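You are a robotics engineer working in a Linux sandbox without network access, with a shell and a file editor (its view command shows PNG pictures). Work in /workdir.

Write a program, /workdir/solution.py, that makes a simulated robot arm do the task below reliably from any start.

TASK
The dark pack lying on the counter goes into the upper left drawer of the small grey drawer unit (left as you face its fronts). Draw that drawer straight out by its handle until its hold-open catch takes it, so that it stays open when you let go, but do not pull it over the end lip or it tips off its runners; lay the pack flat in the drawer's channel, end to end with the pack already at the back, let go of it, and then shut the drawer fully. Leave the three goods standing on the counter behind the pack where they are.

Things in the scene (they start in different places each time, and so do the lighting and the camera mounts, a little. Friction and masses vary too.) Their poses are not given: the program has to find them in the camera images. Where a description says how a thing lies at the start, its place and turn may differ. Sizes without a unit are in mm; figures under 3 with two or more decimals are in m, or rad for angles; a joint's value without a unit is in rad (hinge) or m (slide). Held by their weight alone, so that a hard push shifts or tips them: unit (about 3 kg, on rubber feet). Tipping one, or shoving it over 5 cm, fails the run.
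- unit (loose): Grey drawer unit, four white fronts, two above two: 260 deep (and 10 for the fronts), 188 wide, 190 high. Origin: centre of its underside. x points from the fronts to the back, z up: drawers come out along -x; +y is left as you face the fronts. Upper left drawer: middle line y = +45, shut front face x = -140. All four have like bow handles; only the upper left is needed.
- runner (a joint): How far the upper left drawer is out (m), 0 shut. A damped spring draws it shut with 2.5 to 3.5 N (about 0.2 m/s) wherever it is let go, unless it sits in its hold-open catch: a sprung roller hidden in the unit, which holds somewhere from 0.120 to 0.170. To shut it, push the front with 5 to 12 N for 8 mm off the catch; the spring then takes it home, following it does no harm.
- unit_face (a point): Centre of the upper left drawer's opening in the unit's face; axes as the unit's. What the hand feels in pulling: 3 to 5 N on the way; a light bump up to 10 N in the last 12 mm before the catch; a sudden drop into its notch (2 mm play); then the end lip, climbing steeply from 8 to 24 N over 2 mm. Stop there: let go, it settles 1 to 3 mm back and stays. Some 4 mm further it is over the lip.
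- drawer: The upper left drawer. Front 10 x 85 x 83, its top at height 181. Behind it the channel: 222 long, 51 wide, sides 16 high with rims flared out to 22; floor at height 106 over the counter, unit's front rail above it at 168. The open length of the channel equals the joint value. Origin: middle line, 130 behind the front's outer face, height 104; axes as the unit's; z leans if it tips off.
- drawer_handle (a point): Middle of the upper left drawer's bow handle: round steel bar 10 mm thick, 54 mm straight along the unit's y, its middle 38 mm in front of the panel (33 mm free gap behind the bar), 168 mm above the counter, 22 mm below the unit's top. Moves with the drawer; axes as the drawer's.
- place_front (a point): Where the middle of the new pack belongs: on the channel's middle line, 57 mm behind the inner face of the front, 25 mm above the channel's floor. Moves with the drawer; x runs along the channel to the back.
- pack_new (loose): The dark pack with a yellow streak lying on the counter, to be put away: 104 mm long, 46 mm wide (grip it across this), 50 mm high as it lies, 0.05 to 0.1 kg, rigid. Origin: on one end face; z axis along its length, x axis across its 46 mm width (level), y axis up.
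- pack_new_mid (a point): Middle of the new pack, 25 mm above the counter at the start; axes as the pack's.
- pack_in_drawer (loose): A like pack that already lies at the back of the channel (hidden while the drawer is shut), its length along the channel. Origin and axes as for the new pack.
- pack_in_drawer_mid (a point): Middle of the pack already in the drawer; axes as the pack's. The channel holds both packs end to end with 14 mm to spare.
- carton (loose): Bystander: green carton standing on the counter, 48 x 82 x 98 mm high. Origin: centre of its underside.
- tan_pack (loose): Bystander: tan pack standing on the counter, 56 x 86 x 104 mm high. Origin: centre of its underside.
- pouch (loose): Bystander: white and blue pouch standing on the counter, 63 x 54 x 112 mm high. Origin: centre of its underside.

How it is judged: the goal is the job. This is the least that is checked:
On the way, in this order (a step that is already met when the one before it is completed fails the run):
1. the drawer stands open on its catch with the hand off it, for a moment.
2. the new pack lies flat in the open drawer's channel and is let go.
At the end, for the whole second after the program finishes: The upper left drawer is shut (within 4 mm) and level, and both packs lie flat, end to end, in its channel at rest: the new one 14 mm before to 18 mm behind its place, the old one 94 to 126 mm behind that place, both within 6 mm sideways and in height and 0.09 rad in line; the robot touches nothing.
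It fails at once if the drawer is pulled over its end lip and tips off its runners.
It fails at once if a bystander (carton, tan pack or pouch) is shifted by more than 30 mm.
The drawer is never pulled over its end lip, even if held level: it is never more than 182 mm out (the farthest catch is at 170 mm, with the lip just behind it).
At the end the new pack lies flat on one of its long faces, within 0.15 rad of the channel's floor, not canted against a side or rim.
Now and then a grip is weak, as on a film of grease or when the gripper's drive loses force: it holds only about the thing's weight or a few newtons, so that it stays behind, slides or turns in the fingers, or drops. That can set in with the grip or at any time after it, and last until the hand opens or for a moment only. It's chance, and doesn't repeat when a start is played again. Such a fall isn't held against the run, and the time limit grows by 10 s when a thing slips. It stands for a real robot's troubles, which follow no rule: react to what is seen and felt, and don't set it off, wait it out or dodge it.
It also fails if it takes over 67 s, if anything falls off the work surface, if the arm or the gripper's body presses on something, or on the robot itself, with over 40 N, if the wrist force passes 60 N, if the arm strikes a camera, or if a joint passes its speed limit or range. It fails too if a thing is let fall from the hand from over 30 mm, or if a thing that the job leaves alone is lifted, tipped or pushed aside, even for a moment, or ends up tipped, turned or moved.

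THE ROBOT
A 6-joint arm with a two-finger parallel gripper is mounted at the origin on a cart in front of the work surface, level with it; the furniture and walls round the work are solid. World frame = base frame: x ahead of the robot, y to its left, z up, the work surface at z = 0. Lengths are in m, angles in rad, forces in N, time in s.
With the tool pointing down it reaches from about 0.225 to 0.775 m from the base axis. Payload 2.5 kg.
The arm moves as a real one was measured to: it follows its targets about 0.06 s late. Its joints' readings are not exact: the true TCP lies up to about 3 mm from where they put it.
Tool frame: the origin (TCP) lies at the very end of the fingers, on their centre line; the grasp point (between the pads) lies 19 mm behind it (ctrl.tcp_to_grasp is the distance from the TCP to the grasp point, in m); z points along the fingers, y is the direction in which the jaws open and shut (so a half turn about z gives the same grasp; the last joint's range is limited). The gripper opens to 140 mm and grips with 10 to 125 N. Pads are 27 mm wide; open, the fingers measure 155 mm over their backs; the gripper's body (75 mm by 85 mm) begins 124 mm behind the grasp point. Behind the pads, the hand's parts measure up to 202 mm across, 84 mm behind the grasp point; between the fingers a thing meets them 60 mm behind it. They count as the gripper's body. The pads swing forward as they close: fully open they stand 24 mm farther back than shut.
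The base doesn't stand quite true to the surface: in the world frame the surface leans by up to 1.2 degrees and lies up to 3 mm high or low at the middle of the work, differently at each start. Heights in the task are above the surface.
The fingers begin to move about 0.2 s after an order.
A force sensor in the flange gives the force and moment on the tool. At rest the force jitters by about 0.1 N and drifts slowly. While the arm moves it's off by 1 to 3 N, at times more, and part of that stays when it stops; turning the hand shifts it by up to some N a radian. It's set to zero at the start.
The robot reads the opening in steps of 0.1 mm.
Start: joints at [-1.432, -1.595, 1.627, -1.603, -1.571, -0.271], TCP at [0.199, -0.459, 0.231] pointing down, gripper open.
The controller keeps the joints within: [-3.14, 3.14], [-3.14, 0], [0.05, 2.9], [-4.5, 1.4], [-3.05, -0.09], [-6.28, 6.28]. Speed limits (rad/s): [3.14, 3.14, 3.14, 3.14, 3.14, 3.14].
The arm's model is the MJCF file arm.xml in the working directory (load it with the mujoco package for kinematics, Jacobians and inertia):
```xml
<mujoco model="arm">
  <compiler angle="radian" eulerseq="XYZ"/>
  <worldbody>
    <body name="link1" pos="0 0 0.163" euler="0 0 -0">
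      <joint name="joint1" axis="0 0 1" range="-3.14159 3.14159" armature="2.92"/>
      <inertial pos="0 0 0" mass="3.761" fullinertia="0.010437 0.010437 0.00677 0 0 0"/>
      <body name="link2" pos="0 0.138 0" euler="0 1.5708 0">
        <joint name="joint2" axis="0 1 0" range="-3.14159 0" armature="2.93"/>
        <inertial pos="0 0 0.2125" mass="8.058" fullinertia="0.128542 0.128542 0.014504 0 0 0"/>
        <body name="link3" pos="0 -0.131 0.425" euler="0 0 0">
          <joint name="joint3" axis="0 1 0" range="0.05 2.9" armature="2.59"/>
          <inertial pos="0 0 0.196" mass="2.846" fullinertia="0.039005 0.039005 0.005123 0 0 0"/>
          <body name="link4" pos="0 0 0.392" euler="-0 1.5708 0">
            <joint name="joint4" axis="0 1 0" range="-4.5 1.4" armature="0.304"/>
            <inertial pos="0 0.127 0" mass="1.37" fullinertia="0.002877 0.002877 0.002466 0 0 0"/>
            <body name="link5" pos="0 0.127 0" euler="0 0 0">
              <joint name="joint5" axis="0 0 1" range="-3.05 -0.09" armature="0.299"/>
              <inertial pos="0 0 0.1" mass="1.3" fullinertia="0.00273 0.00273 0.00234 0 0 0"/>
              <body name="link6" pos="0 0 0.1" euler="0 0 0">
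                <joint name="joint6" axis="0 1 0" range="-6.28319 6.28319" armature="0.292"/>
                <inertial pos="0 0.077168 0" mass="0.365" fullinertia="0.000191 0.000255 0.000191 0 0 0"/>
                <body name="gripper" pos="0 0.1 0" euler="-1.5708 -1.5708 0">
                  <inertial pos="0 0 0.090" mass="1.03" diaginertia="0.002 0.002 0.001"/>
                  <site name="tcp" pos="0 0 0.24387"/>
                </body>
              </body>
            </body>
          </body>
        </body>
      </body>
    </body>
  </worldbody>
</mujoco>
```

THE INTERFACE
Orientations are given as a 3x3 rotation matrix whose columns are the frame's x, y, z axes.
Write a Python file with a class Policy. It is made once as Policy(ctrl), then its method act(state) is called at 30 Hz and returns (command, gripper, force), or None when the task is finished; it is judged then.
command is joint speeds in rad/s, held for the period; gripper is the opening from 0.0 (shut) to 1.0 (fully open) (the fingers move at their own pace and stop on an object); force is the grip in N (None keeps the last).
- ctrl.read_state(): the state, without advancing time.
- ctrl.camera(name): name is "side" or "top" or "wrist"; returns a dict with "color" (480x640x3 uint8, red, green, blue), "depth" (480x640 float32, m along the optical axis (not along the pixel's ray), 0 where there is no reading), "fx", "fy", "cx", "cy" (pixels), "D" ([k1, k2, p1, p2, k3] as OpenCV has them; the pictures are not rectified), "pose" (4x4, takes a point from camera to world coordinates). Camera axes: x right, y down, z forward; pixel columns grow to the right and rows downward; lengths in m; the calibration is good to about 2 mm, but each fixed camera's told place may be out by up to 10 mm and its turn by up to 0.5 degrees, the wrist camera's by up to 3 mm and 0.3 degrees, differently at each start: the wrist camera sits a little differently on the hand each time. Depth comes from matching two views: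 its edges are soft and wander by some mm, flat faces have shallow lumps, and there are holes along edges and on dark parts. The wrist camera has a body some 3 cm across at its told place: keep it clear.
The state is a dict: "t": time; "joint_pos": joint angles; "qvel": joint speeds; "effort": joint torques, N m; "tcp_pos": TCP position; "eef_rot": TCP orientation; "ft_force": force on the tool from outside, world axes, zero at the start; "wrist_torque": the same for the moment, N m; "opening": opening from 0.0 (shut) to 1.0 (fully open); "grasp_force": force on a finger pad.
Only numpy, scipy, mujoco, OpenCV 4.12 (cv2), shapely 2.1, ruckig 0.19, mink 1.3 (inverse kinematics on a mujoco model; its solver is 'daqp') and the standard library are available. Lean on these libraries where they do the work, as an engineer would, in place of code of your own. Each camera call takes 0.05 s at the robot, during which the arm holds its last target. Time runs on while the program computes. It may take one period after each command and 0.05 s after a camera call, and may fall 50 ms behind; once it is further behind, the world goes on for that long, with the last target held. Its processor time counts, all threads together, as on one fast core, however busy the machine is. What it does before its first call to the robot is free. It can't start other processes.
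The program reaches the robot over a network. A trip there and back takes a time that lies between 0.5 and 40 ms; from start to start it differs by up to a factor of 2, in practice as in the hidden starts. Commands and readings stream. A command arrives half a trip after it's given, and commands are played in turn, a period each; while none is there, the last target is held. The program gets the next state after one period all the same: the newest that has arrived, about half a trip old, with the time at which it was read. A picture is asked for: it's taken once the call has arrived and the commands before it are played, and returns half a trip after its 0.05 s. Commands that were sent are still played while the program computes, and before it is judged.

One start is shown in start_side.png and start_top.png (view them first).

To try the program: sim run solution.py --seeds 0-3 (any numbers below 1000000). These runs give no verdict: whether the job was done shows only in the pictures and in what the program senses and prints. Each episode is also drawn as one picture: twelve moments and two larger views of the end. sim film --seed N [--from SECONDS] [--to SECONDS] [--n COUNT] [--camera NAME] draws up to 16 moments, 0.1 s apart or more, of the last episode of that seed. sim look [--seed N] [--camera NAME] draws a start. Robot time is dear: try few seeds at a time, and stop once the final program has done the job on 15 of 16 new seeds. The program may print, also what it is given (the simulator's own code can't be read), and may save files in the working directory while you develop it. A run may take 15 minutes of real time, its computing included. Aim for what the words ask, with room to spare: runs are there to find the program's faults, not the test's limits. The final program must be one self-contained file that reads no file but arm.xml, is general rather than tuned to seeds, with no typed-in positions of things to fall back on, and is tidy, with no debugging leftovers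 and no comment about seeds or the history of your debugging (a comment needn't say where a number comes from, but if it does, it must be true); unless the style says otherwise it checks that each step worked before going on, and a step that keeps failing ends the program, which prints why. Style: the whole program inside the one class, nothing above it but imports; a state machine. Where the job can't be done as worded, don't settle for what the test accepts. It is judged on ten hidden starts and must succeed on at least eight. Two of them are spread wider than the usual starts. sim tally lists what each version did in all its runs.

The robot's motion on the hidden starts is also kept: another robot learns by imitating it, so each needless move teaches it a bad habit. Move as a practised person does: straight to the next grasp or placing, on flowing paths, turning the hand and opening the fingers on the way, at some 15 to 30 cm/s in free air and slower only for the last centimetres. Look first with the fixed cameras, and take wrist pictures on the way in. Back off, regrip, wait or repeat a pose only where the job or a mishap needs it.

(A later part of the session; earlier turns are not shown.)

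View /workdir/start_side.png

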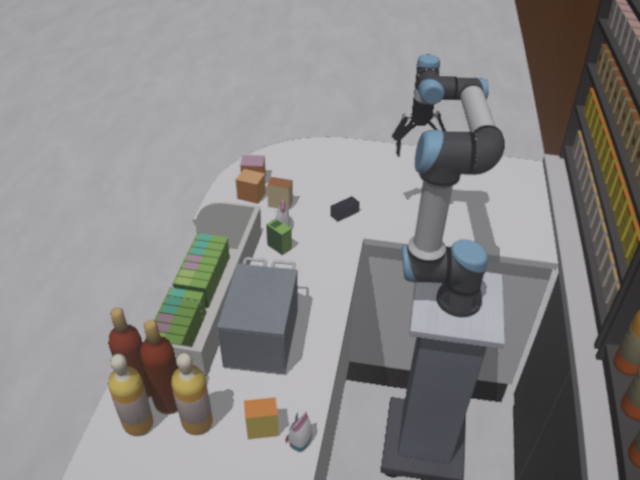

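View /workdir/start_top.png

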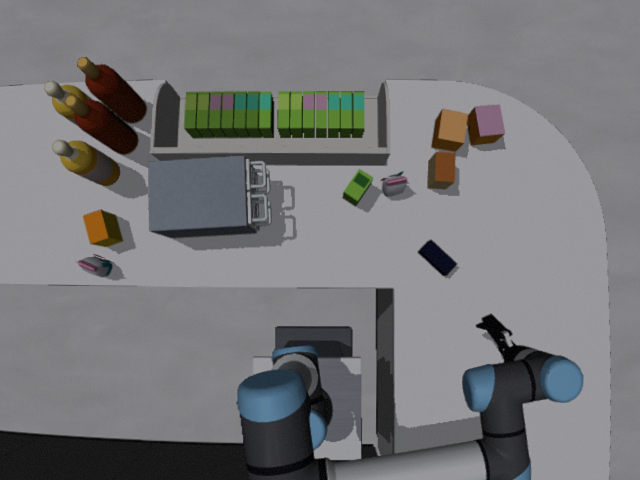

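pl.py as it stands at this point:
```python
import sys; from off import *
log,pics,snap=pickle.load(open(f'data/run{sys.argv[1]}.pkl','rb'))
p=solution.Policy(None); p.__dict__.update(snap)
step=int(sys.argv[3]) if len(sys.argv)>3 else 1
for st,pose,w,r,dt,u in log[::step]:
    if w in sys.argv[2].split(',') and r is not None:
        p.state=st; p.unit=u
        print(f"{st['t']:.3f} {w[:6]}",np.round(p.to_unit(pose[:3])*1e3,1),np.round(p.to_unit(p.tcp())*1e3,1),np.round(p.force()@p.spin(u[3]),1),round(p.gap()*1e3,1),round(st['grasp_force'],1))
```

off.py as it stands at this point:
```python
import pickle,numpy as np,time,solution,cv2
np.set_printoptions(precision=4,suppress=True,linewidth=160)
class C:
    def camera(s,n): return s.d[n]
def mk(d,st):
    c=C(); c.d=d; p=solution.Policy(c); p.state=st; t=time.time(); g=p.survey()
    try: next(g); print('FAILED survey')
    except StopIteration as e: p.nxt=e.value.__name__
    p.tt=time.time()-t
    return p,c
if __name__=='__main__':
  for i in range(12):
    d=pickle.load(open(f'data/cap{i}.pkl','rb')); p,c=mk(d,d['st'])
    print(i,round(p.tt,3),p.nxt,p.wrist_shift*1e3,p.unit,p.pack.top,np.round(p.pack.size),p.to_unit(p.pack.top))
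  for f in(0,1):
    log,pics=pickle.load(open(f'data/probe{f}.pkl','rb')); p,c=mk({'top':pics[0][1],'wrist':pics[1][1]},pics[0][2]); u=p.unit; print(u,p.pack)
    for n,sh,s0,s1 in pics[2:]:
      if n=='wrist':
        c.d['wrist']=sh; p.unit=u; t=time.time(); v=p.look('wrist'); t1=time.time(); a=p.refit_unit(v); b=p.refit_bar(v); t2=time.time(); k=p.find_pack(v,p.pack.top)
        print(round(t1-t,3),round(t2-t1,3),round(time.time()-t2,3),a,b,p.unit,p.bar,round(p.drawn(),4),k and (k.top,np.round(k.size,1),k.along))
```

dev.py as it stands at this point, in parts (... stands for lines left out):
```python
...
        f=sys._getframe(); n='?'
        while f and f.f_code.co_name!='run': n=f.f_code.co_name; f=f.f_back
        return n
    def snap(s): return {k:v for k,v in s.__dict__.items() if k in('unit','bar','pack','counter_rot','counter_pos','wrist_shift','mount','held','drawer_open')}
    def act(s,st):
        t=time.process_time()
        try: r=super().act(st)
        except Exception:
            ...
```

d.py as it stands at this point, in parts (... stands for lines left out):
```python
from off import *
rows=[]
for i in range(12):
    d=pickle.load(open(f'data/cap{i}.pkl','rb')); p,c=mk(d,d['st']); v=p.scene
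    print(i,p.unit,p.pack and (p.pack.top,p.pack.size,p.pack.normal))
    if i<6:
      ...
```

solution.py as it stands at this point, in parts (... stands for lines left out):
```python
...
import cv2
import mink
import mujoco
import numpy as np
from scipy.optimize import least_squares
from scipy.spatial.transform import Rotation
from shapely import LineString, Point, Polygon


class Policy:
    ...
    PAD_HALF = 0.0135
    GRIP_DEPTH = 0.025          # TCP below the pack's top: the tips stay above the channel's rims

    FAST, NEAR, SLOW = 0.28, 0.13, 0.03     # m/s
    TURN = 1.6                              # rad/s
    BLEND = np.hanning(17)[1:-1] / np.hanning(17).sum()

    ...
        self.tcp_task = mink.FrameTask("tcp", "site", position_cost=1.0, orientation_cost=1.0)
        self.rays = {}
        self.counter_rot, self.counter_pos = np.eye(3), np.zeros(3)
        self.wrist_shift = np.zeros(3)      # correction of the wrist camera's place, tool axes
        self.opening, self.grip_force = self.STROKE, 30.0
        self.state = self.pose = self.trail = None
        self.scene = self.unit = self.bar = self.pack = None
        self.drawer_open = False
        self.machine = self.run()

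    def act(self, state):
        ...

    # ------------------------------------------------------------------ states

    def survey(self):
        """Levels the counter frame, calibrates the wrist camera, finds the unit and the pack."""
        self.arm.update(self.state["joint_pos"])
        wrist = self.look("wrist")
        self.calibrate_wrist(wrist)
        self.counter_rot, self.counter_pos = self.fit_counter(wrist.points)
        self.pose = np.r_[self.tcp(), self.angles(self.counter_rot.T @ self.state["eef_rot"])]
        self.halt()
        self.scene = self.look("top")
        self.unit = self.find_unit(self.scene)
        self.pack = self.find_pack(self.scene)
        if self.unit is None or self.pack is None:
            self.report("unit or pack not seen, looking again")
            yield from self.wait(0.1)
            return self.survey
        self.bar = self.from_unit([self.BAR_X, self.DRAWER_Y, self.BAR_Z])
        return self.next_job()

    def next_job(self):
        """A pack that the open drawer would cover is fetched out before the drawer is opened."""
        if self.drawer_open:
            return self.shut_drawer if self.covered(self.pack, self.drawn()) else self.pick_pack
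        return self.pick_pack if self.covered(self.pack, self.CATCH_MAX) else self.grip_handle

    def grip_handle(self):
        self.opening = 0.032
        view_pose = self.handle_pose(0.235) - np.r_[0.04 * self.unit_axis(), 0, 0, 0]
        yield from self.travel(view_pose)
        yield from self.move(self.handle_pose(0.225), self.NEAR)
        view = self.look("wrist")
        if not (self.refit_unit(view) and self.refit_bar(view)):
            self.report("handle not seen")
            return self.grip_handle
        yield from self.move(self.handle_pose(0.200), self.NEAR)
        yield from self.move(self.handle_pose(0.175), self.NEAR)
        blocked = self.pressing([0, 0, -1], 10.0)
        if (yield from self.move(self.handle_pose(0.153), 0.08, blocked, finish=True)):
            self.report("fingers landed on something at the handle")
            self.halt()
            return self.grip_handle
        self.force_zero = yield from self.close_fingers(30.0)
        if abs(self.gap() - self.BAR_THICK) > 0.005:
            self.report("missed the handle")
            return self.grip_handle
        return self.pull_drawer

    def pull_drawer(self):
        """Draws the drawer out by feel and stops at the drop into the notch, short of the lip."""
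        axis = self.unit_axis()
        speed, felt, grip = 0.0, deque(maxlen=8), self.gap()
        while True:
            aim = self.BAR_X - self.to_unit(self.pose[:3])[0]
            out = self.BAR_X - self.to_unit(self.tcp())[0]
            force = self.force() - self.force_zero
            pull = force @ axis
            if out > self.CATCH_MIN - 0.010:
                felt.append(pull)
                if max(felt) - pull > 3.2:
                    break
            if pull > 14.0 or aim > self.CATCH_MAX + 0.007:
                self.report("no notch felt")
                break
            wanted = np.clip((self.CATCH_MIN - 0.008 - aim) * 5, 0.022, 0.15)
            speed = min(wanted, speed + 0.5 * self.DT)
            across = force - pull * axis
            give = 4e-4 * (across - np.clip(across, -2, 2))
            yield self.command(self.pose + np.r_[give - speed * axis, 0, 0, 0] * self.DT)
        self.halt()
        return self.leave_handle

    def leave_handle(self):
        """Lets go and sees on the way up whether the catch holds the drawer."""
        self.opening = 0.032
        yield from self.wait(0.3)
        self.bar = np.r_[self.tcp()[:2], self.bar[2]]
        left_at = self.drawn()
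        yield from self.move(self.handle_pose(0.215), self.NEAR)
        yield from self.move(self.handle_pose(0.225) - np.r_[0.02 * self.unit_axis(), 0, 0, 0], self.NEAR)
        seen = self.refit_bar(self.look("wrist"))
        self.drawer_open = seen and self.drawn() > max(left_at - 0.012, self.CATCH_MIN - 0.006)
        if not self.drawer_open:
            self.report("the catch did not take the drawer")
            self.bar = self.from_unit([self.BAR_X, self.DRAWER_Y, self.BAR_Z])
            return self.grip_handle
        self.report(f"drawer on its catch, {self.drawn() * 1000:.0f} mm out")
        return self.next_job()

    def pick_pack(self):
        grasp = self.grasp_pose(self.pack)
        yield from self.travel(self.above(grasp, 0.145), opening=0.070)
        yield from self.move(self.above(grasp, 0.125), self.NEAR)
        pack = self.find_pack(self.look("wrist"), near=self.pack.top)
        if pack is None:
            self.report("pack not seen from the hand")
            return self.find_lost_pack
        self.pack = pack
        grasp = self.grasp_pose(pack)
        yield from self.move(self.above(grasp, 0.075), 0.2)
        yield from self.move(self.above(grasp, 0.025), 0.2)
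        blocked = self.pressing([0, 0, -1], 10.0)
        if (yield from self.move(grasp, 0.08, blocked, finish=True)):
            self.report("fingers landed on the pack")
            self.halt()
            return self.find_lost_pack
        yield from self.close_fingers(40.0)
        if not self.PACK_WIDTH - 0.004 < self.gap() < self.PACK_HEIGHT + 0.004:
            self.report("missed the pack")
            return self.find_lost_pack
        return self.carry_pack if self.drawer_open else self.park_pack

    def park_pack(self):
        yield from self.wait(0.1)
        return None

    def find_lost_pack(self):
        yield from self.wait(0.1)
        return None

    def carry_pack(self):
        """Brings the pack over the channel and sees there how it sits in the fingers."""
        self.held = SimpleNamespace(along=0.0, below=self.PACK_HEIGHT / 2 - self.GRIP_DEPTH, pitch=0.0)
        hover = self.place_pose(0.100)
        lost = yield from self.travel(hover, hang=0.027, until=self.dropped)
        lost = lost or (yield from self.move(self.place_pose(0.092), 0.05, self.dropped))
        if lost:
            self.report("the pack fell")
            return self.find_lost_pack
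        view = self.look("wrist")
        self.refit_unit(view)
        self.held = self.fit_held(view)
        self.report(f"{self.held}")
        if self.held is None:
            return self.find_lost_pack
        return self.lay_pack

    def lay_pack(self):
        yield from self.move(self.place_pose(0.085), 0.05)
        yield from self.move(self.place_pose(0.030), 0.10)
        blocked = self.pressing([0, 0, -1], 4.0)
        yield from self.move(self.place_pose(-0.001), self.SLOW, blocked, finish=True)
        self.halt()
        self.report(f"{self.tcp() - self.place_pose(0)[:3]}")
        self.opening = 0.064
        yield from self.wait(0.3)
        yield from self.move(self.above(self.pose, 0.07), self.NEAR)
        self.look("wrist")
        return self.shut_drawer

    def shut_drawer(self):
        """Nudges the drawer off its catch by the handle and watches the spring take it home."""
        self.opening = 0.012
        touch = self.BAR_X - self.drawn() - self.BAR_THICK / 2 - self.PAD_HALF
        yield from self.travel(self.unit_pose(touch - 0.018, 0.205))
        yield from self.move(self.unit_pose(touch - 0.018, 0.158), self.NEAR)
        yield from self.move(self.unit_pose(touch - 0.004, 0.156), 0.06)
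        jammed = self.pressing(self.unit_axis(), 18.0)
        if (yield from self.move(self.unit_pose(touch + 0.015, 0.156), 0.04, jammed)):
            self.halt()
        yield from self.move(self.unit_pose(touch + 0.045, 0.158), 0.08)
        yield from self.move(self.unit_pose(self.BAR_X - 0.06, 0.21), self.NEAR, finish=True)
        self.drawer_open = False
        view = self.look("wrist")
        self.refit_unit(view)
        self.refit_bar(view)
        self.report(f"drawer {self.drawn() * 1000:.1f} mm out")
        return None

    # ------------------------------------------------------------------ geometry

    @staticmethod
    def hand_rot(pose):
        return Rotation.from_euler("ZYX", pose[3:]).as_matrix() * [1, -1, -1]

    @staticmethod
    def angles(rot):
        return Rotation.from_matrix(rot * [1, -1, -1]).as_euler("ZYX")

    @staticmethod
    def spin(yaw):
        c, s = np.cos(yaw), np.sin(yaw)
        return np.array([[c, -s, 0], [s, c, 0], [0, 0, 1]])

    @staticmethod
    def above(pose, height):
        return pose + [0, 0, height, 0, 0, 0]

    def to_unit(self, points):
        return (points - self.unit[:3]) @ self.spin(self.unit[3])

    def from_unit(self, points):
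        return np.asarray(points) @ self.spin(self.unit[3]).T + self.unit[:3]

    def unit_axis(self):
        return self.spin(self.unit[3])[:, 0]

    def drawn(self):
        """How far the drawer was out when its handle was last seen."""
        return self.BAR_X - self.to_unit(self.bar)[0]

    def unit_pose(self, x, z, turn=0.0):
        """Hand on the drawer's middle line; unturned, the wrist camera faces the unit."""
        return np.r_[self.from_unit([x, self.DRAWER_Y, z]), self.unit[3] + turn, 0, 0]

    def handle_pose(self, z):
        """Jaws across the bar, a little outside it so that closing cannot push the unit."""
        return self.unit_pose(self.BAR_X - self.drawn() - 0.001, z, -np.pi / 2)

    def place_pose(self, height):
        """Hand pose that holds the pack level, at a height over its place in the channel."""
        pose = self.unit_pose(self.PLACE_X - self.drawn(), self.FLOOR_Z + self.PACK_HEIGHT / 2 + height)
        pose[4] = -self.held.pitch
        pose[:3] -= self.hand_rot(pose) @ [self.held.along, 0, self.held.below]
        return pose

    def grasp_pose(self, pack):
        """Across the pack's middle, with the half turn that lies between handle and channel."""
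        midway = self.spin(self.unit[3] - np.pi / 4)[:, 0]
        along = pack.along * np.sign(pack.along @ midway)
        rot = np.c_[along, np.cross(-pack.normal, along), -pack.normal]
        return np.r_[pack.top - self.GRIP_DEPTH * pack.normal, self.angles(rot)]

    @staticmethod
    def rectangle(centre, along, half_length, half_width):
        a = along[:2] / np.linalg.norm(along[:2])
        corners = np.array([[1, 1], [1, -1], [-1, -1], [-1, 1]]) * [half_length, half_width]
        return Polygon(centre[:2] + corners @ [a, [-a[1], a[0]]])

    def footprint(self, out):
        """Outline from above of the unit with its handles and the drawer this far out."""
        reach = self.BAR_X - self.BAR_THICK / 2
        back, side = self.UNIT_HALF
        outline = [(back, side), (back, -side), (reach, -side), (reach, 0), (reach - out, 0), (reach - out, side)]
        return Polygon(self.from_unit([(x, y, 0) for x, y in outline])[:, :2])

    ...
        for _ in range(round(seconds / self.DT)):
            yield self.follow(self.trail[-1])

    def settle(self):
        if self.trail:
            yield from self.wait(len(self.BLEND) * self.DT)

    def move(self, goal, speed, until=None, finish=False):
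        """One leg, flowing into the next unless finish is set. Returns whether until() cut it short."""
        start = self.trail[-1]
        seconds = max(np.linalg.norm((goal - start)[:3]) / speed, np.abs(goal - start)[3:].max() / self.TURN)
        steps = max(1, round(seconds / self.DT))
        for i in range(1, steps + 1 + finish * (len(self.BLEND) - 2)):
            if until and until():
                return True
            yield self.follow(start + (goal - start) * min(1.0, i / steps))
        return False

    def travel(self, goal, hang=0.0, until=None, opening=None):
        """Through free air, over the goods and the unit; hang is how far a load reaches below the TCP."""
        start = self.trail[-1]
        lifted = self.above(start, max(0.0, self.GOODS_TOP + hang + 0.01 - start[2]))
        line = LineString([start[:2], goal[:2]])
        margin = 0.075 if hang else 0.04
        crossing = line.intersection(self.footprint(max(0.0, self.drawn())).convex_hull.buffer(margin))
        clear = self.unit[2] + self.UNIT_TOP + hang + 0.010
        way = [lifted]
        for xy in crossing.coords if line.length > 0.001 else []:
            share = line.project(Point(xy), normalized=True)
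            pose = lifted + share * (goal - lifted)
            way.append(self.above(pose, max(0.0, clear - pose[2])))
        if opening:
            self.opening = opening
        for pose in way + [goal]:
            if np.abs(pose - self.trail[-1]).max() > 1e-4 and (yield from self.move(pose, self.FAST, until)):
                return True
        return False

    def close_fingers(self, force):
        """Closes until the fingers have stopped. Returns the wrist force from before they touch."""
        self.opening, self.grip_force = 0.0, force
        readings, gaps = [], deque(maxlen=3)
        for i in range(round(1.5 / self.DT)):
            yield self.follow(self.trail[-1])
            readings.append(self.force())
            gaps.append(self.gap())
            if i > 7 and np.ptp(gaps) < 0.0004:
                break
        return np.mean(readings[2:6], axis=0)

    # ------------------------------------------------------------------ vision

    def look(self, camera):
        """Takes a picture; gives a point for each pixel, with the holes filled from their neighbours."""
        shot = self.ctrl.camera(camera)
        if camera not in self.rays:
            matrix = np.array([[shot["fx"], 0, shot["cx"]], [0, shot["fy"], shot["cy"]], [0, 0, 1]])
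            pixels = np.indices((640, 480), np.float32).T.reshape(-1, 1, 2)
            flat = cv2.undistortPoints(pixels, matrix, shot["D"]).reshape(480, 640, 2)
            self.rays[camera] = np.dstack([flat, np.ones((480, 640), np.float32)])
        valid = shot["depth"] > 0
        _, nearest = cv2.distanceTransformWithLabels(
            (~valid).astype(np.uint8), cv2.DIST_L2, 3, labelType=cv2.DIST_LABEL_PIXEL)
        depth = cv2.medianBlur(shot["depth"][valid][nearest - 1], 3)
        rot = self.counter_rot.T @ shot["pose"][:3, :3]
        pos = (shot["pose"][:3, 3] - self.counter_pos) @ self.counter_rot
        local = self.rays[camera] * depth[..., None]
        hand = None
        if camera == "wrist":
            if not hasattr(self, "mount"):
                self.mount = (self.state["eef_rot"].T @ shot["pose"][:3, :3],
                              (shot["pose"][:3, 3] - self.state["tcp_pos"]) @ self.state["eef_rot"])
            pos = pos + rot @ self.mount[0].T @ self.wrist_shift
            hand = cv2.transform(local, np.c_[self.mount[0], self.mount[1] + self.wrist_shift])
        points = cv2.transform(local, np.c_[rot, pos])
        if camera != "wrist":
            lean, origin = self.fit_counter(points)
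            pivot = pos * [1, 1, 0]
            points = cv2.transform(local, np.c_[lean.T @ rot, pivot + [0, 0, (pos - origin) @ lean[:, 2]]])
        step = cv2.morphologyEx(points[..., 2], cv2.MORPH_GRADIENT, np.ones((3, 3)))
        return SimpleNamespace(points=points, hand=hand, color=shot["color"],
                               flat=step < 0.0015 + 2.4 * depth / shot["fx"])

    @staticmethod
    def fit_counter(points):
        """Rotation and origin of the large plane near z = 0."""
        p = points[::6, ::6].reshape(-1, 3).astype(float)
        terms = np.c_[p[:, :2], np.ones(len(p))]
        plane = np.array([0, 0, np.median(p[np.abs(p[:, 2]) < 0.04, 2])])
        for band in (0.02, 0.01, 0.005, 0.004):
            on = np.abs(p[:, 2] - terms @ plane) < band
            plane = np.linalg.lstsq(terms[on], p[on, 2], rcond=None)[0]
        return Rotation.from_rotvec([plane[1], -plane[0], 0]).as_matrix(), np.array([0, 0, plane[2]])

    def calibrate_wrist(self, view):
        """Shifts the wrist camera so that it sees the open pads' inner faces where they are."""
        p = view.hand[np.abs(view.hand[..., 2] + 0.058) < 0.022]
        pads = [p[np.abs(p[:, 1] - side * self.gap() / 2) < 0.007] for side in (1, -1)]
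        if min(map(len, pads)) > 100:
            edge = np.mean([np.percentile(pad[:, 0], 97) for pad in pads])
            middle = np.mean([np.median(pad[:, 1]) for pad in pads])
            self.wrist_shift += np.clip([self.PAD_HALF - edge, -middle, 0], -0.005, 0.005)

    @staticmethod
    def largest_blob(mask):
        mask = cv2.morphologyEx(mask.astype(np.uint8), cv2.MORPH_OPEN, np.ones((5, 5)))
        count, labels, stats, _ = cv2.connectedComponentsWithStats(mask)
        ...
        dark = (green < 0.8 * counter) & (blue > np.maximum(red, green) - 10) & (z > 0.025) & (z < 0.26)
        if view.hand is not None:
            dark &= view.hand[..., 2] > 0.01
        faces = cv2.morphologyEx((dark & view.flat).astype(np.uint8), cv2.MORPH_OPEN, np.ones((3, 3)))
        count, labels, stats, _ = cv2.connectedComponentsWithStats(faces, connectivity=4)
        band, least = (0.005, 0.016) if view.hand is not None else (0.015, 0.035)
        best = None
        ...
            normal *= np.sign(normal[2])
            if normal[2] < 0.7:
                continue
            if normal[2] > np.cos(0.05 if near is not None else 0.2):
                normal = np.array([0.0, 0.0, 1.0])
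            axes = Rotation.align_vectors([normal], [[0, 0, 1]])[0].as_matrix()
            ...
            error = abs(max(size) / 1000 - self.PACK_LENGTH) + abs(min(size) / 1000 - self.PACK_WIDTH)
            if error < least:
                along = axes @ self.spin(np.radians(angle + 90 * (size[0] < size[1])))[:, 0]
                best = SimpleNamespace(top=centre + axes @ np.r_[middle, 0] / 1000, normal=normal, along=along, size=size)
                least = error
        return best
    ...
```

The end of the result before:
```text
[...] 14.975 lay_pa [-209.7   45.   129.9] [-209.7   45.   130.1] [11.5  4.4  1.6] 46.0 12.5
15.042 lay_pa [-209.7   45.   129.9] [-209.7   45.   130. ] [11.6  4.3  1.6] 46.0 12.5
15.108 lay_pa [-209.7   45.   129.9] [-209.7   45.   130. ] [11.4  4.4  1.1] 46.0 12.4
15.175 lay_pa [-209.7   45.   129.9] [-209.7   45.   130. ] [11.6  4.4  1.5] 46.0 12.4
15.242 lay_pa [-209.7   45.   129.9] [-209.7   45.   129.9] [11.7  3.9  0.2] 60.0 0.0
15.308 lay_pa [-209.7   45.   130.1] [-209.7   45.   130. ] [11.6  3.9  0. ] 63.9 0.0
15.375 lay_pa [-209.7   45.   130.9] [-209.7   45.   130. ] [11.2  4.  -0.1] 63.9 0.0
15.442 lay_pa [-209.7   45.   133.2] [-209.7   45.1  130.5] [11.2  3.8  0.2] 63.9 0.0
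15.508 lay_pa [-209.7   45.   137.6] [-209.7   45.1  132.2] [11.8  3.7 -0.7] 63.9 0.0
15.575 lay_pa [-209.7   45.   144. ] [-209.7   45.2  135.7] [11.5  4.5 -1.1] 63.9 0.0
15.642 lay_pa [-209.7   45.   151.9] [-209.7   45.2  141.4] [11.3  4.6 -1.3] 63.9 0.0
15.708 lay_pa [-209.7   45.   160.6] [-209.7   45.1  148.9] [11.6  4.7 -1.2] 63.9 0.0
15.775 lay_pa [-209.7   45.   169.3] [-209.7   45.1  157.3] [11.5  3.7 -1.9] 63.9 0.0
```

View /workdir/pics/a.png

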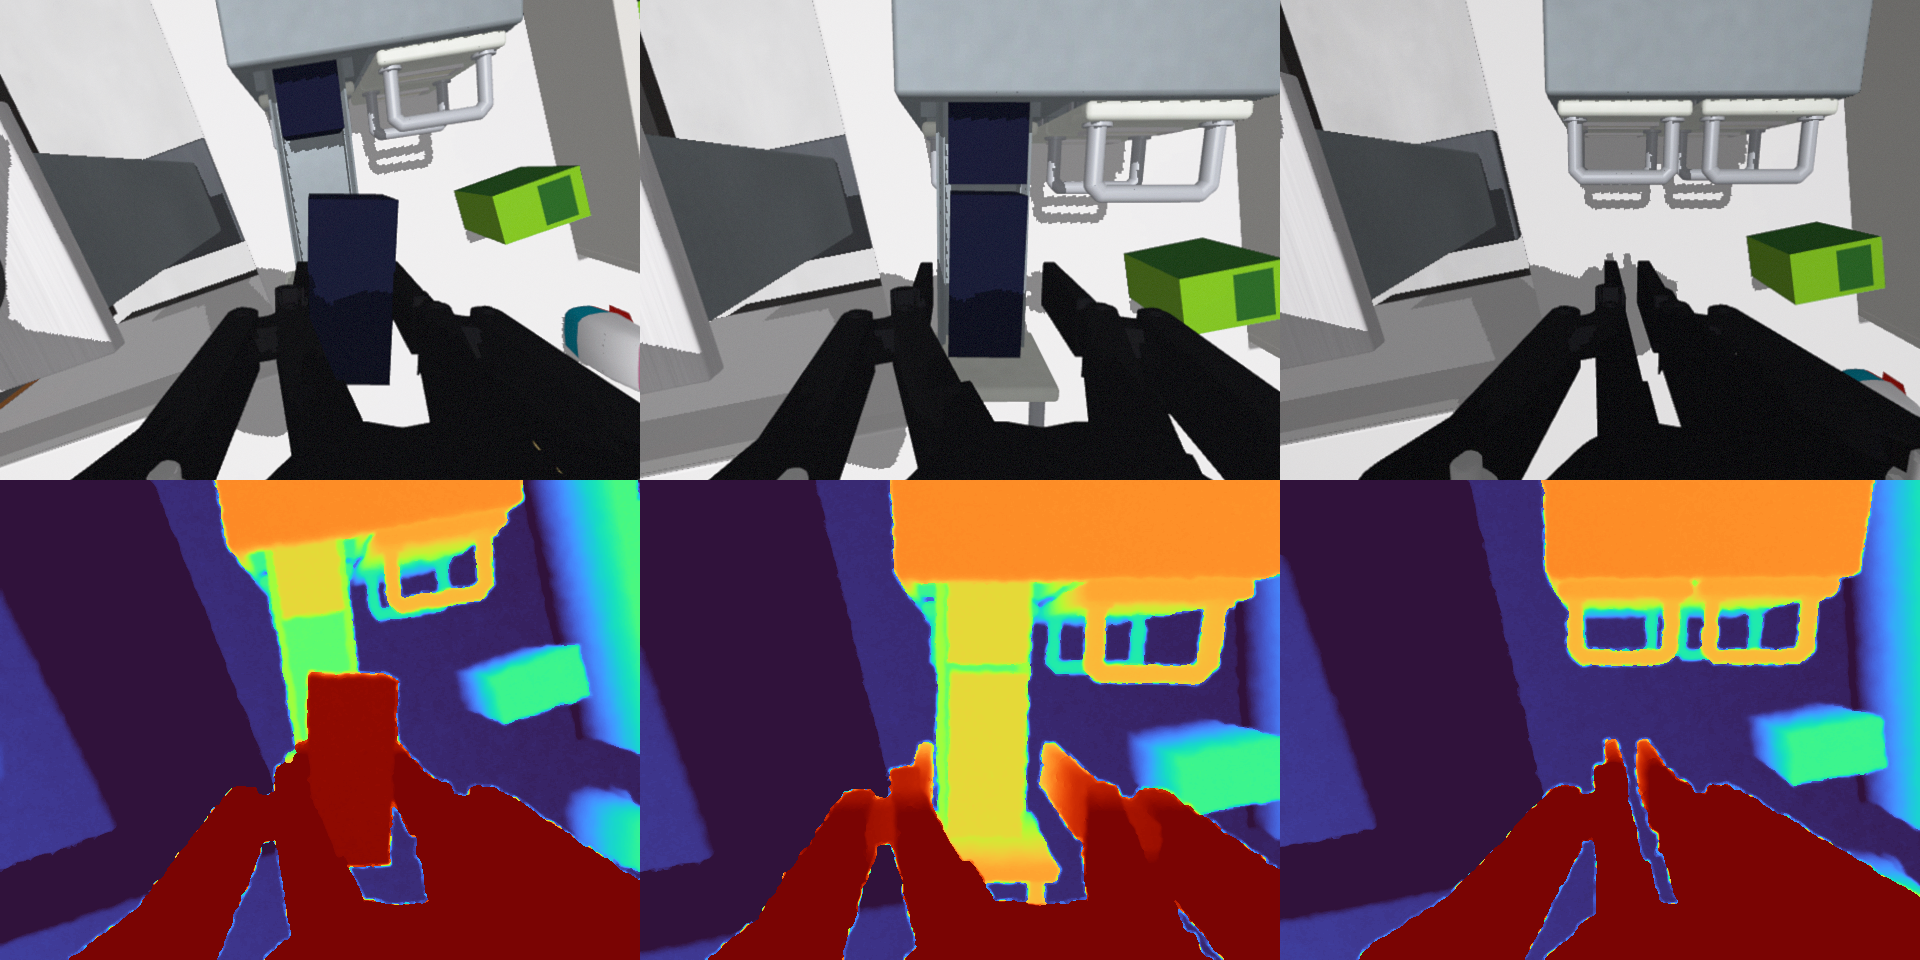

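```bash
cd /workdir; python pl.py 3 pick_pack,carry_pack 2 | tail -38; python - <<'E'
s=open('solution.py').read()
a=s.index("    def survey"); b=s.index("    # ------------------------------------------------------------------ geometry")
s=s[:a]+'''    def survey(self):
        """Levels the counter frame, calibrates the wrist camera, finds the unit and the pack."""
        top = self.ctrl.camera("top")
        wrist = self.ctrl.camera("wrist")
        self.calibrate_wrist(wrist)
        self.counter_rot, self.counter_pos = self.fit_counter(self.wrist_view(wrist).points)
        self.arm.update(self.state["joint_pos"])
        self.pose = np.r_[self.tcp(), self.angles(self.counter_rot.T @ self.state["eef_rot"])]
        self.halt()
        view = self.fixed_view(top)
        self.unit = self.find_unit(view)
        self.pack = self.find_pack(view)
        if self.unit is None or self.pack is None:
            self.report("unit or pack not seen")
            yield from self.wait(0.1)
            return self.survey
        self.bar = self.from_unit([self.BAR_X, self.DRAWER_Y, self.BAR_Z])
        self.spots = self.free_spots(view)
        return self.next_job()

    def next_job(self):
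        """A pack that the open drawer would cover is fetched out before the drawer is opened."""
        if self.drawer_open:
            return self.shut_drawer if self.covered(self.pack, self.drawn()) else self.pick_pack
        return self.pick_pack if self.covered(self.pack, self.CATCH_MAX) else self.grip_handle

    def grip_handle(self):
        self.opening = self.BAR_OPENING
        yield from self.travel(self.handle_pose(0.235, short=0.05))
        yield from self.move(self.handle_pose(0.220), self.NEAR)
        view = self.look()
        if not (self.refit_unit(view) and self.refit_bar(view)):
            self.report("handle not seen")
            return self.grip_handle
        if self.drawn() > self.CATCH_MIN - 0.006:
            self.drawer_open = True
            return self.next_job()
        yield from self.move(self.handle_pose(0.200), self.NEAR)
        yield from self.move(self.handle_pose(0.175), self.NEAR)
        if (yield from self.arrive(self.handle_pose(0.153), 0.08, self.pressing(self.DOWN, 10.0))):
            self.report("the fingers landed on something at the handle")
            return self.grip_handle
        self.force_zero = yield from self.close_fingers(30.0)
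        if abs(self.gap() - self.BAR_THICK) > 0.005:
            self.report("missed the handle")
            return self.leave_handle
        return self.pull_drawer

    def pull_drawer(self):
        """Draws the drawer out by feel and stops in the notch, known by the sudden drop in force.

        The unit itself can start to slide on the foot of the lip, so a lasting or a hard
        pull also ends the move. The hand gives way to side forces.
        """
        axis, grip = self.unit_axis(), self.gap()
        speed, strained, felt = 0.0, 0.0, deque(maxlen=6)
        while True:
            aim = self.BAR_X - self.to_unit(self.pose[:3])[0]
            force = self.force() - self.force_zero
            pull = force @ axis
            if self.BAR_X - self.to_unit(self.tcp())[0] > self.CATCH_MIN - 0.008:
                felt.append(pull)
                strained = strained + speed * self.DT if pull > 9.0 else 0.0
                if max(felt) - pull > 3.2:
                    break
            if pull > 15.0 or strained > 0.010 or aim > self.CATCH_MAX + 0.007:
                self.report("pull stopped without a notch felt")
                break
            if abs(self.gap() - grip) > 0.004:
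                self.report("the grip on the handle gave way")
                break
            speed = min(speed + 0.5 * self.DT, np.clip(5 * (self.CATCH_MIN - 0.008 - aim), self.SLOW, 0.15))
            across = force - pull * axis
            give = 4e-4 * (across - np.clip(across, -2.0, 2.0))
            yield self.command(self.pose + np.r_[give - speed * axis, 0, 0, 0] * self.DT)
        self.halt()
        return self.leave_handle

    def leave_handle(self):
        """Lets go, and sees on the way up whether the catch holds the drawer."""
        yield from self.open_fingers(self.BAR_OPENING)
        self.bar = np.r_[self.pose[:2], self.bar[2]]
        left_at = self.drawn()
        yield from self.move(self.handle_pose(0.212), self.NEAR)
        yield from self.move(self.handle_pose(0.222, short=0.015), self.NEAR)
        seen = self.refit_bar(self.look())
        self.drawer_open = seen and self.drawn() > max(left_at - 0.012, self.CATCH_MIN - 0.006)
        if not self.drawer_open:
            self.report("the catch did not take the drawer")
            self.bar = self.from_unit([self.BAR_X, self.DRAWER_Y, self.BAR_Z])
            return self.grip_handle
        self.report(f"drawer on its catch, {self.drawn() * 1000:.0f} mm out")
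        return self.next_job()

    def pick_pack(self):
        self.opening = self.PACK_OPENING
        upright = self.grasp_pose(self.pack) * [1, 1, 1, 1, 0, 0]
        yield from self.travel(self.above(upright, 0.145))
        yield from self.move(self.above(upright, 0.100), self.NEAR)
        pack = self.find_pack(self.look(), near=self.pack.top)
        if pack is None:
            self.report("pack not seen from the hand")
            return self.seek_pack
        self.pack = pack
        yield from self.move(self.grasp_pose(pack, back=0.070), 0.2)
        yield from self.move(self.grasp_pose(pack, back=0.030), 0.2)
        grasp = self.grasp_pose(pack)
        blocked = yield from self.arrive(grasp, 0.08, self.pressing(self.DOWN, 10.0))
        if blocked and self.tcp()[2] - grasp[2] > self.GRIP_DEPTH / 2:
            self.report("the fingers landed on something at the pack")
            return self.seek_pack
        yield from self.close_fingers(40.0)
        if self.dropped() or self.gap() > self.PACK_HEIGHT + 0.004:
            self.report("missed the pack")
            yield from self.open_fingers(self.PACK_OPENING)
            return self.seek_pack
        self.held = SimpleNamespace(along=0.0, below=self.PACK_HEIGHT / 2 - self.GRIP_DEPTH, pitch=0.0)
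        return self.carry_pack if self.drawer_open else self.park_pack

    def carry_pack(self):
        """Brings the pack over the channel and sees there how it sits in the fingers."""
        if ((yield from self.travel(self.place_pose(0.105), self.HANG, self.dropped))
                or (yield from self.move(self.place_pose(0.090), 0.05, self.dropped))):
            return self.pack_fell
        view = self.look()
        self.refit_unit(view)
        held = self.fit_held(view)
        if held is None or abs(held.pitch) > 0.35 or abs(held.along) > 0.025:
            self.report("the pack has moved too far in the fingers")
            return self.park_pack
        self.held = held
        return self.lay_pack

    def lay_pack(self):
        yield from self.move(self.place_pose(0.082), 0.05, self.dropped)
        blocked = self.pressing(self.DOWN, 5.0)

        def upset():
            return blocked() or self.dropped()

        if (yield from self.move(self.place_pose(0.022), 0.11, upset)):
            self.halt()
        else:
            yield from self.arrive(self.place_pose(0.0), self.SLOW, upset)
        if self.dropped():
            return self.pack_fell
        if blocked() and self.tcp()[2] - self.place_pose(0.0)[2] > 0.022:
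            self.report("the pack caught on something above the channel")
            return self.carry_pack
        yield from self.open_fingers(self.PACK_OPENING)
        yield from self.move(self.unit_pose(self.PLACE_X - self.drawn(), 0.205), self.NEAR)
        self.stored = self.lies_in_channel(self.look())
        if not self.stored:
            self.report("the pack does not lie flat in the channel")
            return self.seek_pack
        return self.shut_drawer

    def park_pack(self):
        """Sets the pack down on the nearest free spot that the open drawer leaves clear."""
        swept = self.footprint(self.CATCH_MAX)
        spots = self.spots[shapely.distance(swept, shapely.points(self.spots)) > 0.085]
        if len(spots) == 0:
            return self.give_up("no free spot on the counter for the pack")
        spot = spots[np.linalg.norm(spots - self.pose[:2], axis=1).argmin()]
        down = np.r_[spot, self.pack.ground + self.PACK_HEIGHT - self.GRIP_DEPTH, self.pose[3], 0, 0]
        if (yield from self.travel(self.above(down, 0.125), self.HANG, self.dropped)):
            return self.pack_fell
        yield from self.move(self.above(down, 0.060), 0.2, self.dropped)
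        landed = self.pressing(self.DOWN, 5.0)
        if (yield from self.move(self.above(down, 0.015), 0.10, landed)):
            self.halt()
        else:
            yield from self.arrive(down, 0.04, landed)
        yield from self.open_fingers(self.PACK_OPENING)
        return self.seek_pack

    def pack_fell(self):
        self.report("the pack slipped out of the fingers")
        yield from self.wait(0.3)
        return self.seek_pack

    def seek_pack(self):
        """Finds the pack again: from the hand, else with the fixed cameras, the hand out of their way."""
        self.opening = self.PACK_OPENING
        here = self.trail[-1] * [1, 1, 1, 1, 0, 0]
        yield from self.arrive(self.above(here, max(0.0, 0.23 - here[2])), 0.2)
        view = self.look()
        if self.drawer_open and self.lies_in_channel(view):
            self.stored = True
            return self.shut_drawer
        pack = self.find_pack(view) or self.find_pack(self.fixed_view(self.ctrl.camera("top")))
        if pack is None:
            aside = np.r_[self.start_xy, 0.26, here[3], 0, 0]
            yield from self.travel(self.trail[-1] + 0.7 * (aside - self.trail[-1]))
            yield from self.settle()
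            pack = (self.find_pack(self.fixed_view(self.ctrl.camera("top")))
                    or self.find_pack(self.fixed_view(self.ctrl.camera("side"))))
        if pack is None:
            return self.give_up("the pack is nowhere to be seen lying on a long face")
        self.pack = pack
        return self.next_job()

    def shut_drawer(self):
        """Nudges the drawer off its catch by the handle and follows it as the spring takes it home."""
        self.opening = 0.012
        home = self.BAR_X - self.BAR_THICK / 2 - self.PAD_HALF
        touch = home - self.drawn()
        end = touch + 0.020 if self.drawer_open else home
        yield from self.travel(self.unit_pose(touch - 0.018, 0.205))
        yield from self.move(self.unit_pose(touch - 0.018, 0.158), self.NEAR)
        yield from self.move(self.unit_pose(touch - 0.004, 0.156), 0.06)
        if (yield from self.move(self.unit_pose(end, 0.156), 0.05, self.pressing(self.unit_axis(), 14.0))):
            self.halt()
            yield from self.move(self.unit_pose(self.to_unit(self.pose[:3])[0] - 0.01, 0.205), self.NEAR)
        yield from self.arrive(self.unit_pose(home - 0.04, 0.210), self.NEAR)
        self.drawer_open = False
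        view = self.look()
        self.refit_unit(view)
        if not self.refit_bar(view) or self.drawn() > 0.003:
            self.report("the drawer is not shut")
            return self.shut_drawer
        if not self.stored:
            return self.next_job()
        self.report("done: pack in the channel, drawer shut")
        return None

'''+s[b:]
s=s.replace('''    def handle_pose(self, z):
        """Jaws across the bar, a little outside it so that closing cannot push the unit."""
        return self.unit_pose(self.BAR_X - self.drawn() - 0.001, z, -np.pi / 2)''','''    def handle_pose(self, z, short=0.001):
        """Jaws across the bar; a little short of it, so that closing cannot push the unit."""
        return self.unit_pose(self.BAR_X - self.drawn() - short, z, -np.pi / 2)''')
s=s.replace("def grasp_pose(self, pack):","def grasp_pose(self, pack, back=0.0):").replace("pack.top - self.GRIP_DEPTH * pack.normal","pack.top + (back - self.GRIP_DEPTH) * pack.normal")
a=s.index("    def settle"); b=s.index("    @staticmethod\n    def fit_counter")
s=s[:a]+'''    def settle(self):
        while np.ptp(self.trail, axis=0).max() > 1e-6:
            yield self.follow(self.trail[-1])

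    def move(self, goal, speed, until=None):
        """One leg of a path, flowing into the next. Returns whether until() cut it short."""
        start = self.trail[-1]
        seconds = max(np.linalg.norm((goal - start)[:3]) / speed, np.abs(goal - start)[3:].max() / self.TURN)
        steps = int(np.ceil(seconds / self.DT - 0.3))
        for i in range(1, steps + 1):
            if until and until():
                return True
            yield self.follow(start + (goal - start) * i / steps)
        return False

    def arrive(self, goal, speed, until=None):
        """A last leg: ends within the fingers' delay of standing still, or halts on until()."""
        stopped = yield from self.move(goal, speed, until)
        for _ in range(len(self.BLEND) - 4):
            stopped = stopped or bool(until and until())
            if stopped:
                self.halt()
                break
            yield self.follow(goal)
        return stopped

    def travel(self, goal, hang=0.0, until=None):
        """Through free air, over the goods and the unit; hang is how far a load reaches below the TCP."""
        start = self.trail[-1]
        lifted = self.above(start, max(0.0, self.GOODS_TOP + hang + 0.012 - start[2]))
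        line = shapely.LineString([start[:2], goal[:2] + 1e-6])
        zone = self.footprint(max(0.0, self.drawn())).convex_hull.buffer(0.075 if hang else 0.05)
        clear = self.unit[2] + self.UNIT_TOP + hang + 0.010
        way = [lifted]
        for xy in line.intersection(zone).coords:
            pose = lifted + line.project(shapely.Point(xy), normalized=True) * (goal - lifted)
            way.append(self.above(pose, max(0.0, clear - pose[2])))
        for pose in way + [goal]:
            if (yield from self.move(pose, self.FAST, until)):
                return True
        return False

    def open_fingers(self, opening):
        """Orders the fingers open and waits out their delay."""
        self.opening = opening
        yield from self.wait(0.23)

    def close_fingers(self, force):
        """Closes until the fingers have stopped. Returns the wrist force from just before they move."""
        self.opening, self.grip_force = 0.0, force
        start, forces, gaps = self.gap(), [], deque(maxlen=3)
        for _ in range(round(1.5 / self.DT)):
            yield self.follow(self.trail[-1])
            gaps.append(self.gap())
            if gaps[-1] > start - 0.002 or not forces:
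                forces.append(self.force())
            elif np.ptp(gaps) < 0.0004:
                break
        return np.mean(forces[-3:], axis=0)

    # ------------------------------------------------------------------ vision

    def look(self):
        return self.wrist_view(self.ctrl.camera("wrist"))

    def unproject(self, shot):
        """Camera-frame points for all pixels, holes filled from their neighbours; the camera's pose."""
        lens = (shot["fx"], shot["cx"], shot["cy"])
        if lens not in self.rays:
            matrix = np.array([[shot["fx"], 0, shot["cx"]], [0, shot["fy"], shot["cy"]], [0, 0, 1]])
            pixels = np.indices((640, 480), np.float32).T.reshape(-1, 1, 2)
            straight = cv2.undistortPoints(pixels, matrix, shot["D"]).reshape(480, 640, 2)
            self.rays[lens] = np.dstack([straight, np.ones((480, 640), np.float32)])
        valid = shot["depth"] > 0
        _, nearest = cv2.distanceTransformWithLabels(
            (~valid).astype(np.uint8), cv2.DIST_L2, 3, labelType=cv2.DIST_LABEL_PIXEL)
        depth = cv2.medianBlur(shot["depth"][valid][nearest - 1], 3)
        rot = self.counter_rot.T @ shot["pose"][:3, :3]
        pos = (shot["pose"][:3, 3] - self.counter_pos) @ self.counter_rot
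        return self.rays[lens] * depth[..., None], rot, pos

    @staticmethod
    def make_view(shot, local, rot, pos, in_tool=None):
        """Per pixel: the point, its size, its colour and whether it lies on a face less steep than 50 degrees."""
        points = cv2.transform(local, np.c_[rot, pos])
        size = local[..., 2] / shot["fx"]
        step = cv2.morphologyEx(points[..., 2], cv2.MORPH_GRADIENT, np.ones((3, 3)))
        return SimpleNamespace(points=points, in_tool=in_tool, size=size, color=shot["color"],
                               flat=step < 0.0015 + 2.4 * size)

    def wrist_view(self, shot):
        local, rot, pos = self.unproject(shot)
        pos = pos + rot @ self.mount[:, :3].T @ self.mount_error
        return self.make_view(shot, local, rot, pos, cv2.transform(local, self.mount) + self.mount_error.astype("f"))

    def fixed_view(self, shot):
        """A fixed camera's view, turned about the camera so that it sees the counter level at z = 0."""
        local, rot, pos = self.unproject(shot)
        lean, origin = self.fit_counter(cv2.transform(local, np.c_[rot, pos]))
        return self.make_view(shot, local, lean.T @ rot, np.r_[pos[:2], (pos - origin) @ lean[:, 2]])

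'''+s[b:]
a=s.index("    def calibrate_wrist"); b=s.index("    @staticmethod\n    def largest_blob")
s=s[:a]+'''    def calibrate_wrist(self, shot):
        """The wrist camera's mount, and the shift with which it sees the open pads where they are."""
        self.mount = self.state["eef_rot"].T @ np.c_[shot["pose"][:3, :3], shot["pose"][:3, 3] - self.state["tcp_pos"]]
        p = cv2.transform(self.unproject(shot)[0], self.mount)
        p = p[np.abs(p[..., 2] + 0.058) < 0.022]
        pads = [p[np.abs(p[:, 1] - side * self.gap() / 2) < 0.007] for side in (1, -1)]
        if min(map(len, pads)) > 100:
            edge = np.mean([np.percentile(pad[:, 0], 97) for pad in pads])
            middle = np.mean([np.median(pad[:, 1]) for pad in pads])
            self.mount_error = np.clip([self.PAD_HALF - edge, -middle, 0], -0.005, 0.005)

    def free_spots(self, view):
        """Places within easy reach with bare counter, or only the pack, all round."""
        p = view.points
        own = (np.linalg.norm(p[..., :2] - self.pack.top[:2], axis=2) < 0.07) & (np.abs(p[..., 2]) < 0.06)
        bare = cv2.medianBlur(((np.abs(p[..., 2]) < 0.012) | own).astype(np.uint8), 3)
        room = cv2.distanceTransform(bare, cv2.DIST_L2, 3) * view.size
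        spots = p[::3, ::3][room[::3, ::3] > 0.085][:, :2].astype(float)
        return spots[np.abs(np.linalg.norm(spots, axis=1) - 0.52) < 0.18]

'''+s[b:]
s=s.replace("view.hand","view.in_tool")
s=s.replace('''        faces = cv2.morphologyEx((dark & view.flat).astype(np.uint8), cv2.MORPH_OPEN, np.ones((3, 3)))
''','''        if self.drawer_open:
            p = self.to_unit(view.points[dark])
            dark[dark] = ~((p[:, 0] > self.PLACE_X - self.drawn() + 0.055) & (np.abs(p[:, 2] - 0.13) < 0.031)
                           & (np.abs(p[:, 1] - self.DRAWER_Y) < 0.03))
        faces = (dark & view.flat).astype(np.uint8)
        if view.in_tool is None:
            faces = cv2.morphologyEx(faces, cv2.MORPH_CLOSE, np.ones((5, 5))) * dark
        faces = cv2.morphologyEx(faces, cv2.MORPH_OPEN, np.ones((3, 3)))
''')
s=s.replace("np.cos(0.05 if near is not None else 0.2)","np.cos(0.05 if view.in_tool is not None else 0.2)")
s=s.replace("best = SimpleNamespace(top=centre + axes @ np.r_[middle, 0] / 1000, normal=normal, along=along, size=size)","""top = centre + axes @ np.r_[middle, 0] / 1000
                ground = top[2] - self.PACK_HEIGHT if top[2] < 0.06 else self.unit[2]
                best = SimpleNamespace(top=top, normal=normal, along=along, size=size, ground=ground)""")
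s+='''
    def lies_in_channel(self, view):
        """Whether the pack's place shows a level top face at the height of a pack lying on the floor."""
        p = self.to_unit(view.points[view.flat & (view.in_tool[..., 2] > 0.01)][::3])
        p -= [self.PLACE_X - self.drawn(), self.DRAWER_Y, self.FLOOR_Z]
        p = p[(np.abs(p[:, 0]) < 0.040) & (np.abs(p[:, 1]) < 0.016) & (p[:, 2] > -0.01)]
        if len(p) < 200 or np.ptp(p[:, 0]) < 0.05:
            return False
        slope_x, slope_y, height = np.linalg.lstsq(np.c_[p[:, :2], np.ones(len(p))], p[:, 2], rcond=None)[0]
        self.report(f"DBG channel {slope_x:.3f} {slope_y:.3f} {height:.4f} {len(p)}")
        return bool(abs(slope_x) < 0.05 and abs(slope_y) < 0.09
                    and self.PACK_WIDTH - 0.004 < height < self.PACK_HEIGHT + 0.004)
'''
s=s.replace("from shapely import LineString, Point, Polygon\n","").replace("import numpy as np\n","import numpy as np\nimport shapely\n").replace("return Polygon(","return shapely.Polygon(")
s=s.replace('''        self.wrist_shift = np.zeros(3)      # correction of the wrist camera's place, tool axes
''','''        self.mount, self.mount_error = None, np.zeros(3)    # wrist camera in the tool frame
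''').replace('''        self.scene = self.unit = self.bar = self.pack = None
        self.drawer_open = False
''','''        self.start_xy = self.force_zero = None
        self.unit = self.bar = self.pack = self.held = self.spots = None
        self.drawer_open = self.stored = False
''').replace("        self.halt()\n        view = self.fixed_view(top)","        self.start_xy = self.pose[:2]\n        self.halt()\n        view = self.fixed_view(top)")
s=s.replace('''
    FAST, NEAR''','''    HANG = 0.027                # a held pack's underside below the TCP
    BAR_OPENING, PACK_OPENING = 0.032, 0.066

    DOWN = np.array([0.0, 0.0, -1.0])
    FAST, NEAR''')
open('solution.py','w').write(s)
d=open('dev.py').read()
d=d.replace("'wrist_shift'","'mount_error'").replace("'drawer_open')","'drawer_open','spots')")
d=d.replace("    def act(s,st):\n","""    def fit_held(s,v):
        h=super().fit_held(v); s.report(f'held {h and np.array([h.along,h.below,h.pitch])}'); return h
    weak=False
    def act(s,st):
        w=s.opening==0 and s.where() in('pull_drawer','carry_pack','lay_pack','park_pack') and st['grasp_force']<.7*s.grip_force
        if w!=s.weak: print(f"{st['t']:5.1f} [weak={w}] {s.where()} f={st['grasp_force']:.1f} gap={st['opening']*140:.1f} z={st['tcp_pos'][2]:.3f}"); s.weak=w
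""")
open('dev.py','w').write(d)
E
cat > d.py <<'E'
from off import *
for i in range(12):
    d=pickle.load(open(f'data/cap{i}.pkl','rb')); p,c=mk(d,d['st'])
    print(i,round(p.tt,3),p.nxt,p.pack.top,np.round(p.pack.size),len(p.spots))
E
python d.py; sed -i 's/v=p.look(n)/v=p.look() if n=="wrist" else p.fixed_view(sh)/' w.py;  sed -i 's/p.look(n)/(p.look() if n=="wrist" else p.fixed_view(sh))/' e.py
```

```text
10.192 pick_p [-580.9  226.8   27.9] [-580.8  226.9   28.1] [11.4  4.6  0.2] 70.0 0.0
10.258 pick_p [-580.9  226.8   27.9] [-580.9  226.8   27.9] [11.2  4.7 -0. ] 70.0 0.0
10.325 pick_p [-580.9  226.8   27.9] [-580.9  226.8   27.9] [10.9  4.8  0.3] 70.0 0.0
10.392 pick_p [-580.9  226.8   27.9] [-580.9  226.8   27.9] [11.   4.9 -0.1] 70.0 0.0
10.458 pick_p [-580.9  226.8   27.9] [-580.9  226.8   27.9] [11.2  4.9 -0.1] 56.0 0.0
10.525 pick_p [-580.9  226.8   27.9] [-581.3  226.6   28.4] [10.6  4.4  0.2] 44.8 40.9
10.592 carry_ [-580.9  226.8   28. ] [-581.1  226.7   28.2] [11.1  5.1  2.9] 44.8 41.3
10.658 carry_ [-580.9  226.8   28.8] [-581.1  226.7   28.2] [10.8  4.8  1.8] 44.8 41.2
10.725 carry_ [-580.9  226.8   32. ] [-580.9  226.8   28.5] [10.9  5.1 -1.9] 44.8 41.0
10.792 carry_ [-580.9  226.8   39.3] [-580.7  226.9   30.6] [11.5  5.1 -1.9] 44.8 41.0
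10.858 carry_ [-580.9  226.8   51.4] [-580.5  227.    36.2] [11.8  5.3 -2.1] 44.8 41.0
10.925 carry_ [-580.9  226.8   67.5] [-580.5  227.    46.4] [10.8  4.7 -2.3] 44.8 41.0
10.992 carry_ [-580.9  226.8   86. ] [-580.6  227.    61. ] [10.2  4.8 -1.6] 44.8 41.0
11.058 carry_ [-580.7  226.7  105.1] [-580.7  226.9   78.8] [11.4  7.  -0.6] 44.8 41.0
11.125 carry_ [-579.2  226.   123.1] [-580.8  226.8   97.9] [11.   5.  -1.2] 44.8 41.0
11.192 carry_ [-575.1  223.9  138.9] [-579.9  226.2  116.6] [10.9  6.1  0.5] 44.8 40.9
11.258 carry_ [-567.2  220.1  151.5] [-576.9  224.7  133.3] [10.2  4.9  0.8] 45.8 15.1
11.325 carry_ [-555.7  214.4  160.9] [-570.5  221.5  147.2] [11.1  5.8  0.2] 46.0 12.7
11.392 carry_ [-541.4  207.5  168.1] [-560.3  216.5  157.8] [ 9.1  5.2 -1.1] 46.0 12.5
11.458 carry_ [-525.9  199.9  174.1] [-546.9  210.   165.6] [10.   5.  -0.6] 46.0 12.4
11.525 carry_ [-510.2  192.2  180. ] [-531.7  202.7  172. ] [ 9.4  5.2 -1.6] 46.0 12.4
11.592 carry_ [-494.5  184.5  185.9] [-516.   195.   177.9] [11.4  6.6 -0.9] 46.0 12.4
11.658 carry_ [-478.8  176.8  191.7] [-500.2  187.3  183.7] [10.   5.9 -0.9] 46.0 12.4
11.725 carry_ [-463.   169.2  197.6] [-484.4  179.6  189.6] [ 9.7  5.6 -0.5] 46.0 12.4
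11.792 carry_ [-447.3  161.5  203.5] [-468.7  171.9  195.5] [11.5  4.  -0.8] 46.0 12.4
11.858 carry_ [-431.6  153.8  209.4] [-453.   164.2  201.3] [11.6  5.7  0. ] 46.0 12.4
11.925 carry_ [-415.8  146.1  215. ] [-437.3  156.5  207.2] [10.9  4.3  0.3] 46.0 12.4
11.992 carry_ [-400.   138.3  220. ] [-421.6  148.8  212.9] [ 9.4  3.9 -0.9] 46.0 12.4
12.058 carry_ [-383.9  130.4  223.8] [-405.7  141.1  218.2] [11.4  4.1 -0.6] 46.0 12.4
12.125 carry_ [-367.5  122.5  226.2] [-389.8  133.2  222.5] [11.   3.6 -1.3] 46.0 12.4
12.192 carry_ [-351.   114.4  227.5] [-373.5  125.3  225.4] [12.2  5.4  0.8] 46.0 12.4
12.258 carry_ [-334.4  106.2  228.1] [-357.1  117.2  227.1] [12.6  4.3 -0.4] 46.0 12.4
12.325 carry_ [-317.7   98.1  228.5] [-340.4  109.1  228. ] [10.2  3.5 -1.3] 46.0 12.4
12.392 carry_ [-301.    89.9  228.9] [-323.7  101.   228.4] [10.3  3.6 -0.7] 46.0 12.4
12.458 carry_ [-284.3   81.7  229.3] [-307.    92.8  228.7] [11.6  4.4 -0. ] 46.0 12.4
12.525 carry_ [-267.6   73.6  229.7] [-290.3   84.7  229.1] [11.3  4.9  0.1] 46.0 12.4
12.592 carry_ [-251.1   65.5  230. ] [-273.6   76.5  229.5] [12.4  3.2 -0.6] 46.0 12.4
12.658 carry_ [-236.    58.1  230. ] [-257.1   68.4  229.9] [11.1  4.2  0.4] 46.0 12.4
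0 0.114 grip_handle [ 0.4743 -0.3496  0.0491] [100.  55.] 1001
1 0.092 grip_handle [ 0.4399 -0.3772  0.0508] [47. 95.] 1090
2 0.095 grip_handle [ 0.4282 -0.3826  0.049 ] [ 46. 108.] 991
3 0.098 grip_handle [ 0.4517 -0.3481  0.0495] [ 44. 101.] 1149
4 0.093 grip_handle [ 0.3993 -0.3577  0.0484] [ 52. 103.] 1318
5 0.08 grip_handle [ 0.3753 -0.3638  0.0493] [101.  51.] 810
6 0.078 grip_handle [ 0.5048 -0.368   0.0498] [101.  56.] 881
7 0.088 grip_handle [ 0.4875 -0.3569  0.0488] [106.  54.] 943
8 0.089 grip_handle [ 0.4178 -0.3508  0.0493] [105.  47.] 957
9 0.094 grip_handle [ 0.4568 -0.3448  0.0495] [ 47. 108.] 1067
10 0.095 pick_pack [ 0.4587 -0.171   0.0468] [ 43. 105.] 885
11 0.093 pick_pack [ 0.4918 -0.2749  0.0463] [101.  51.] 905
```

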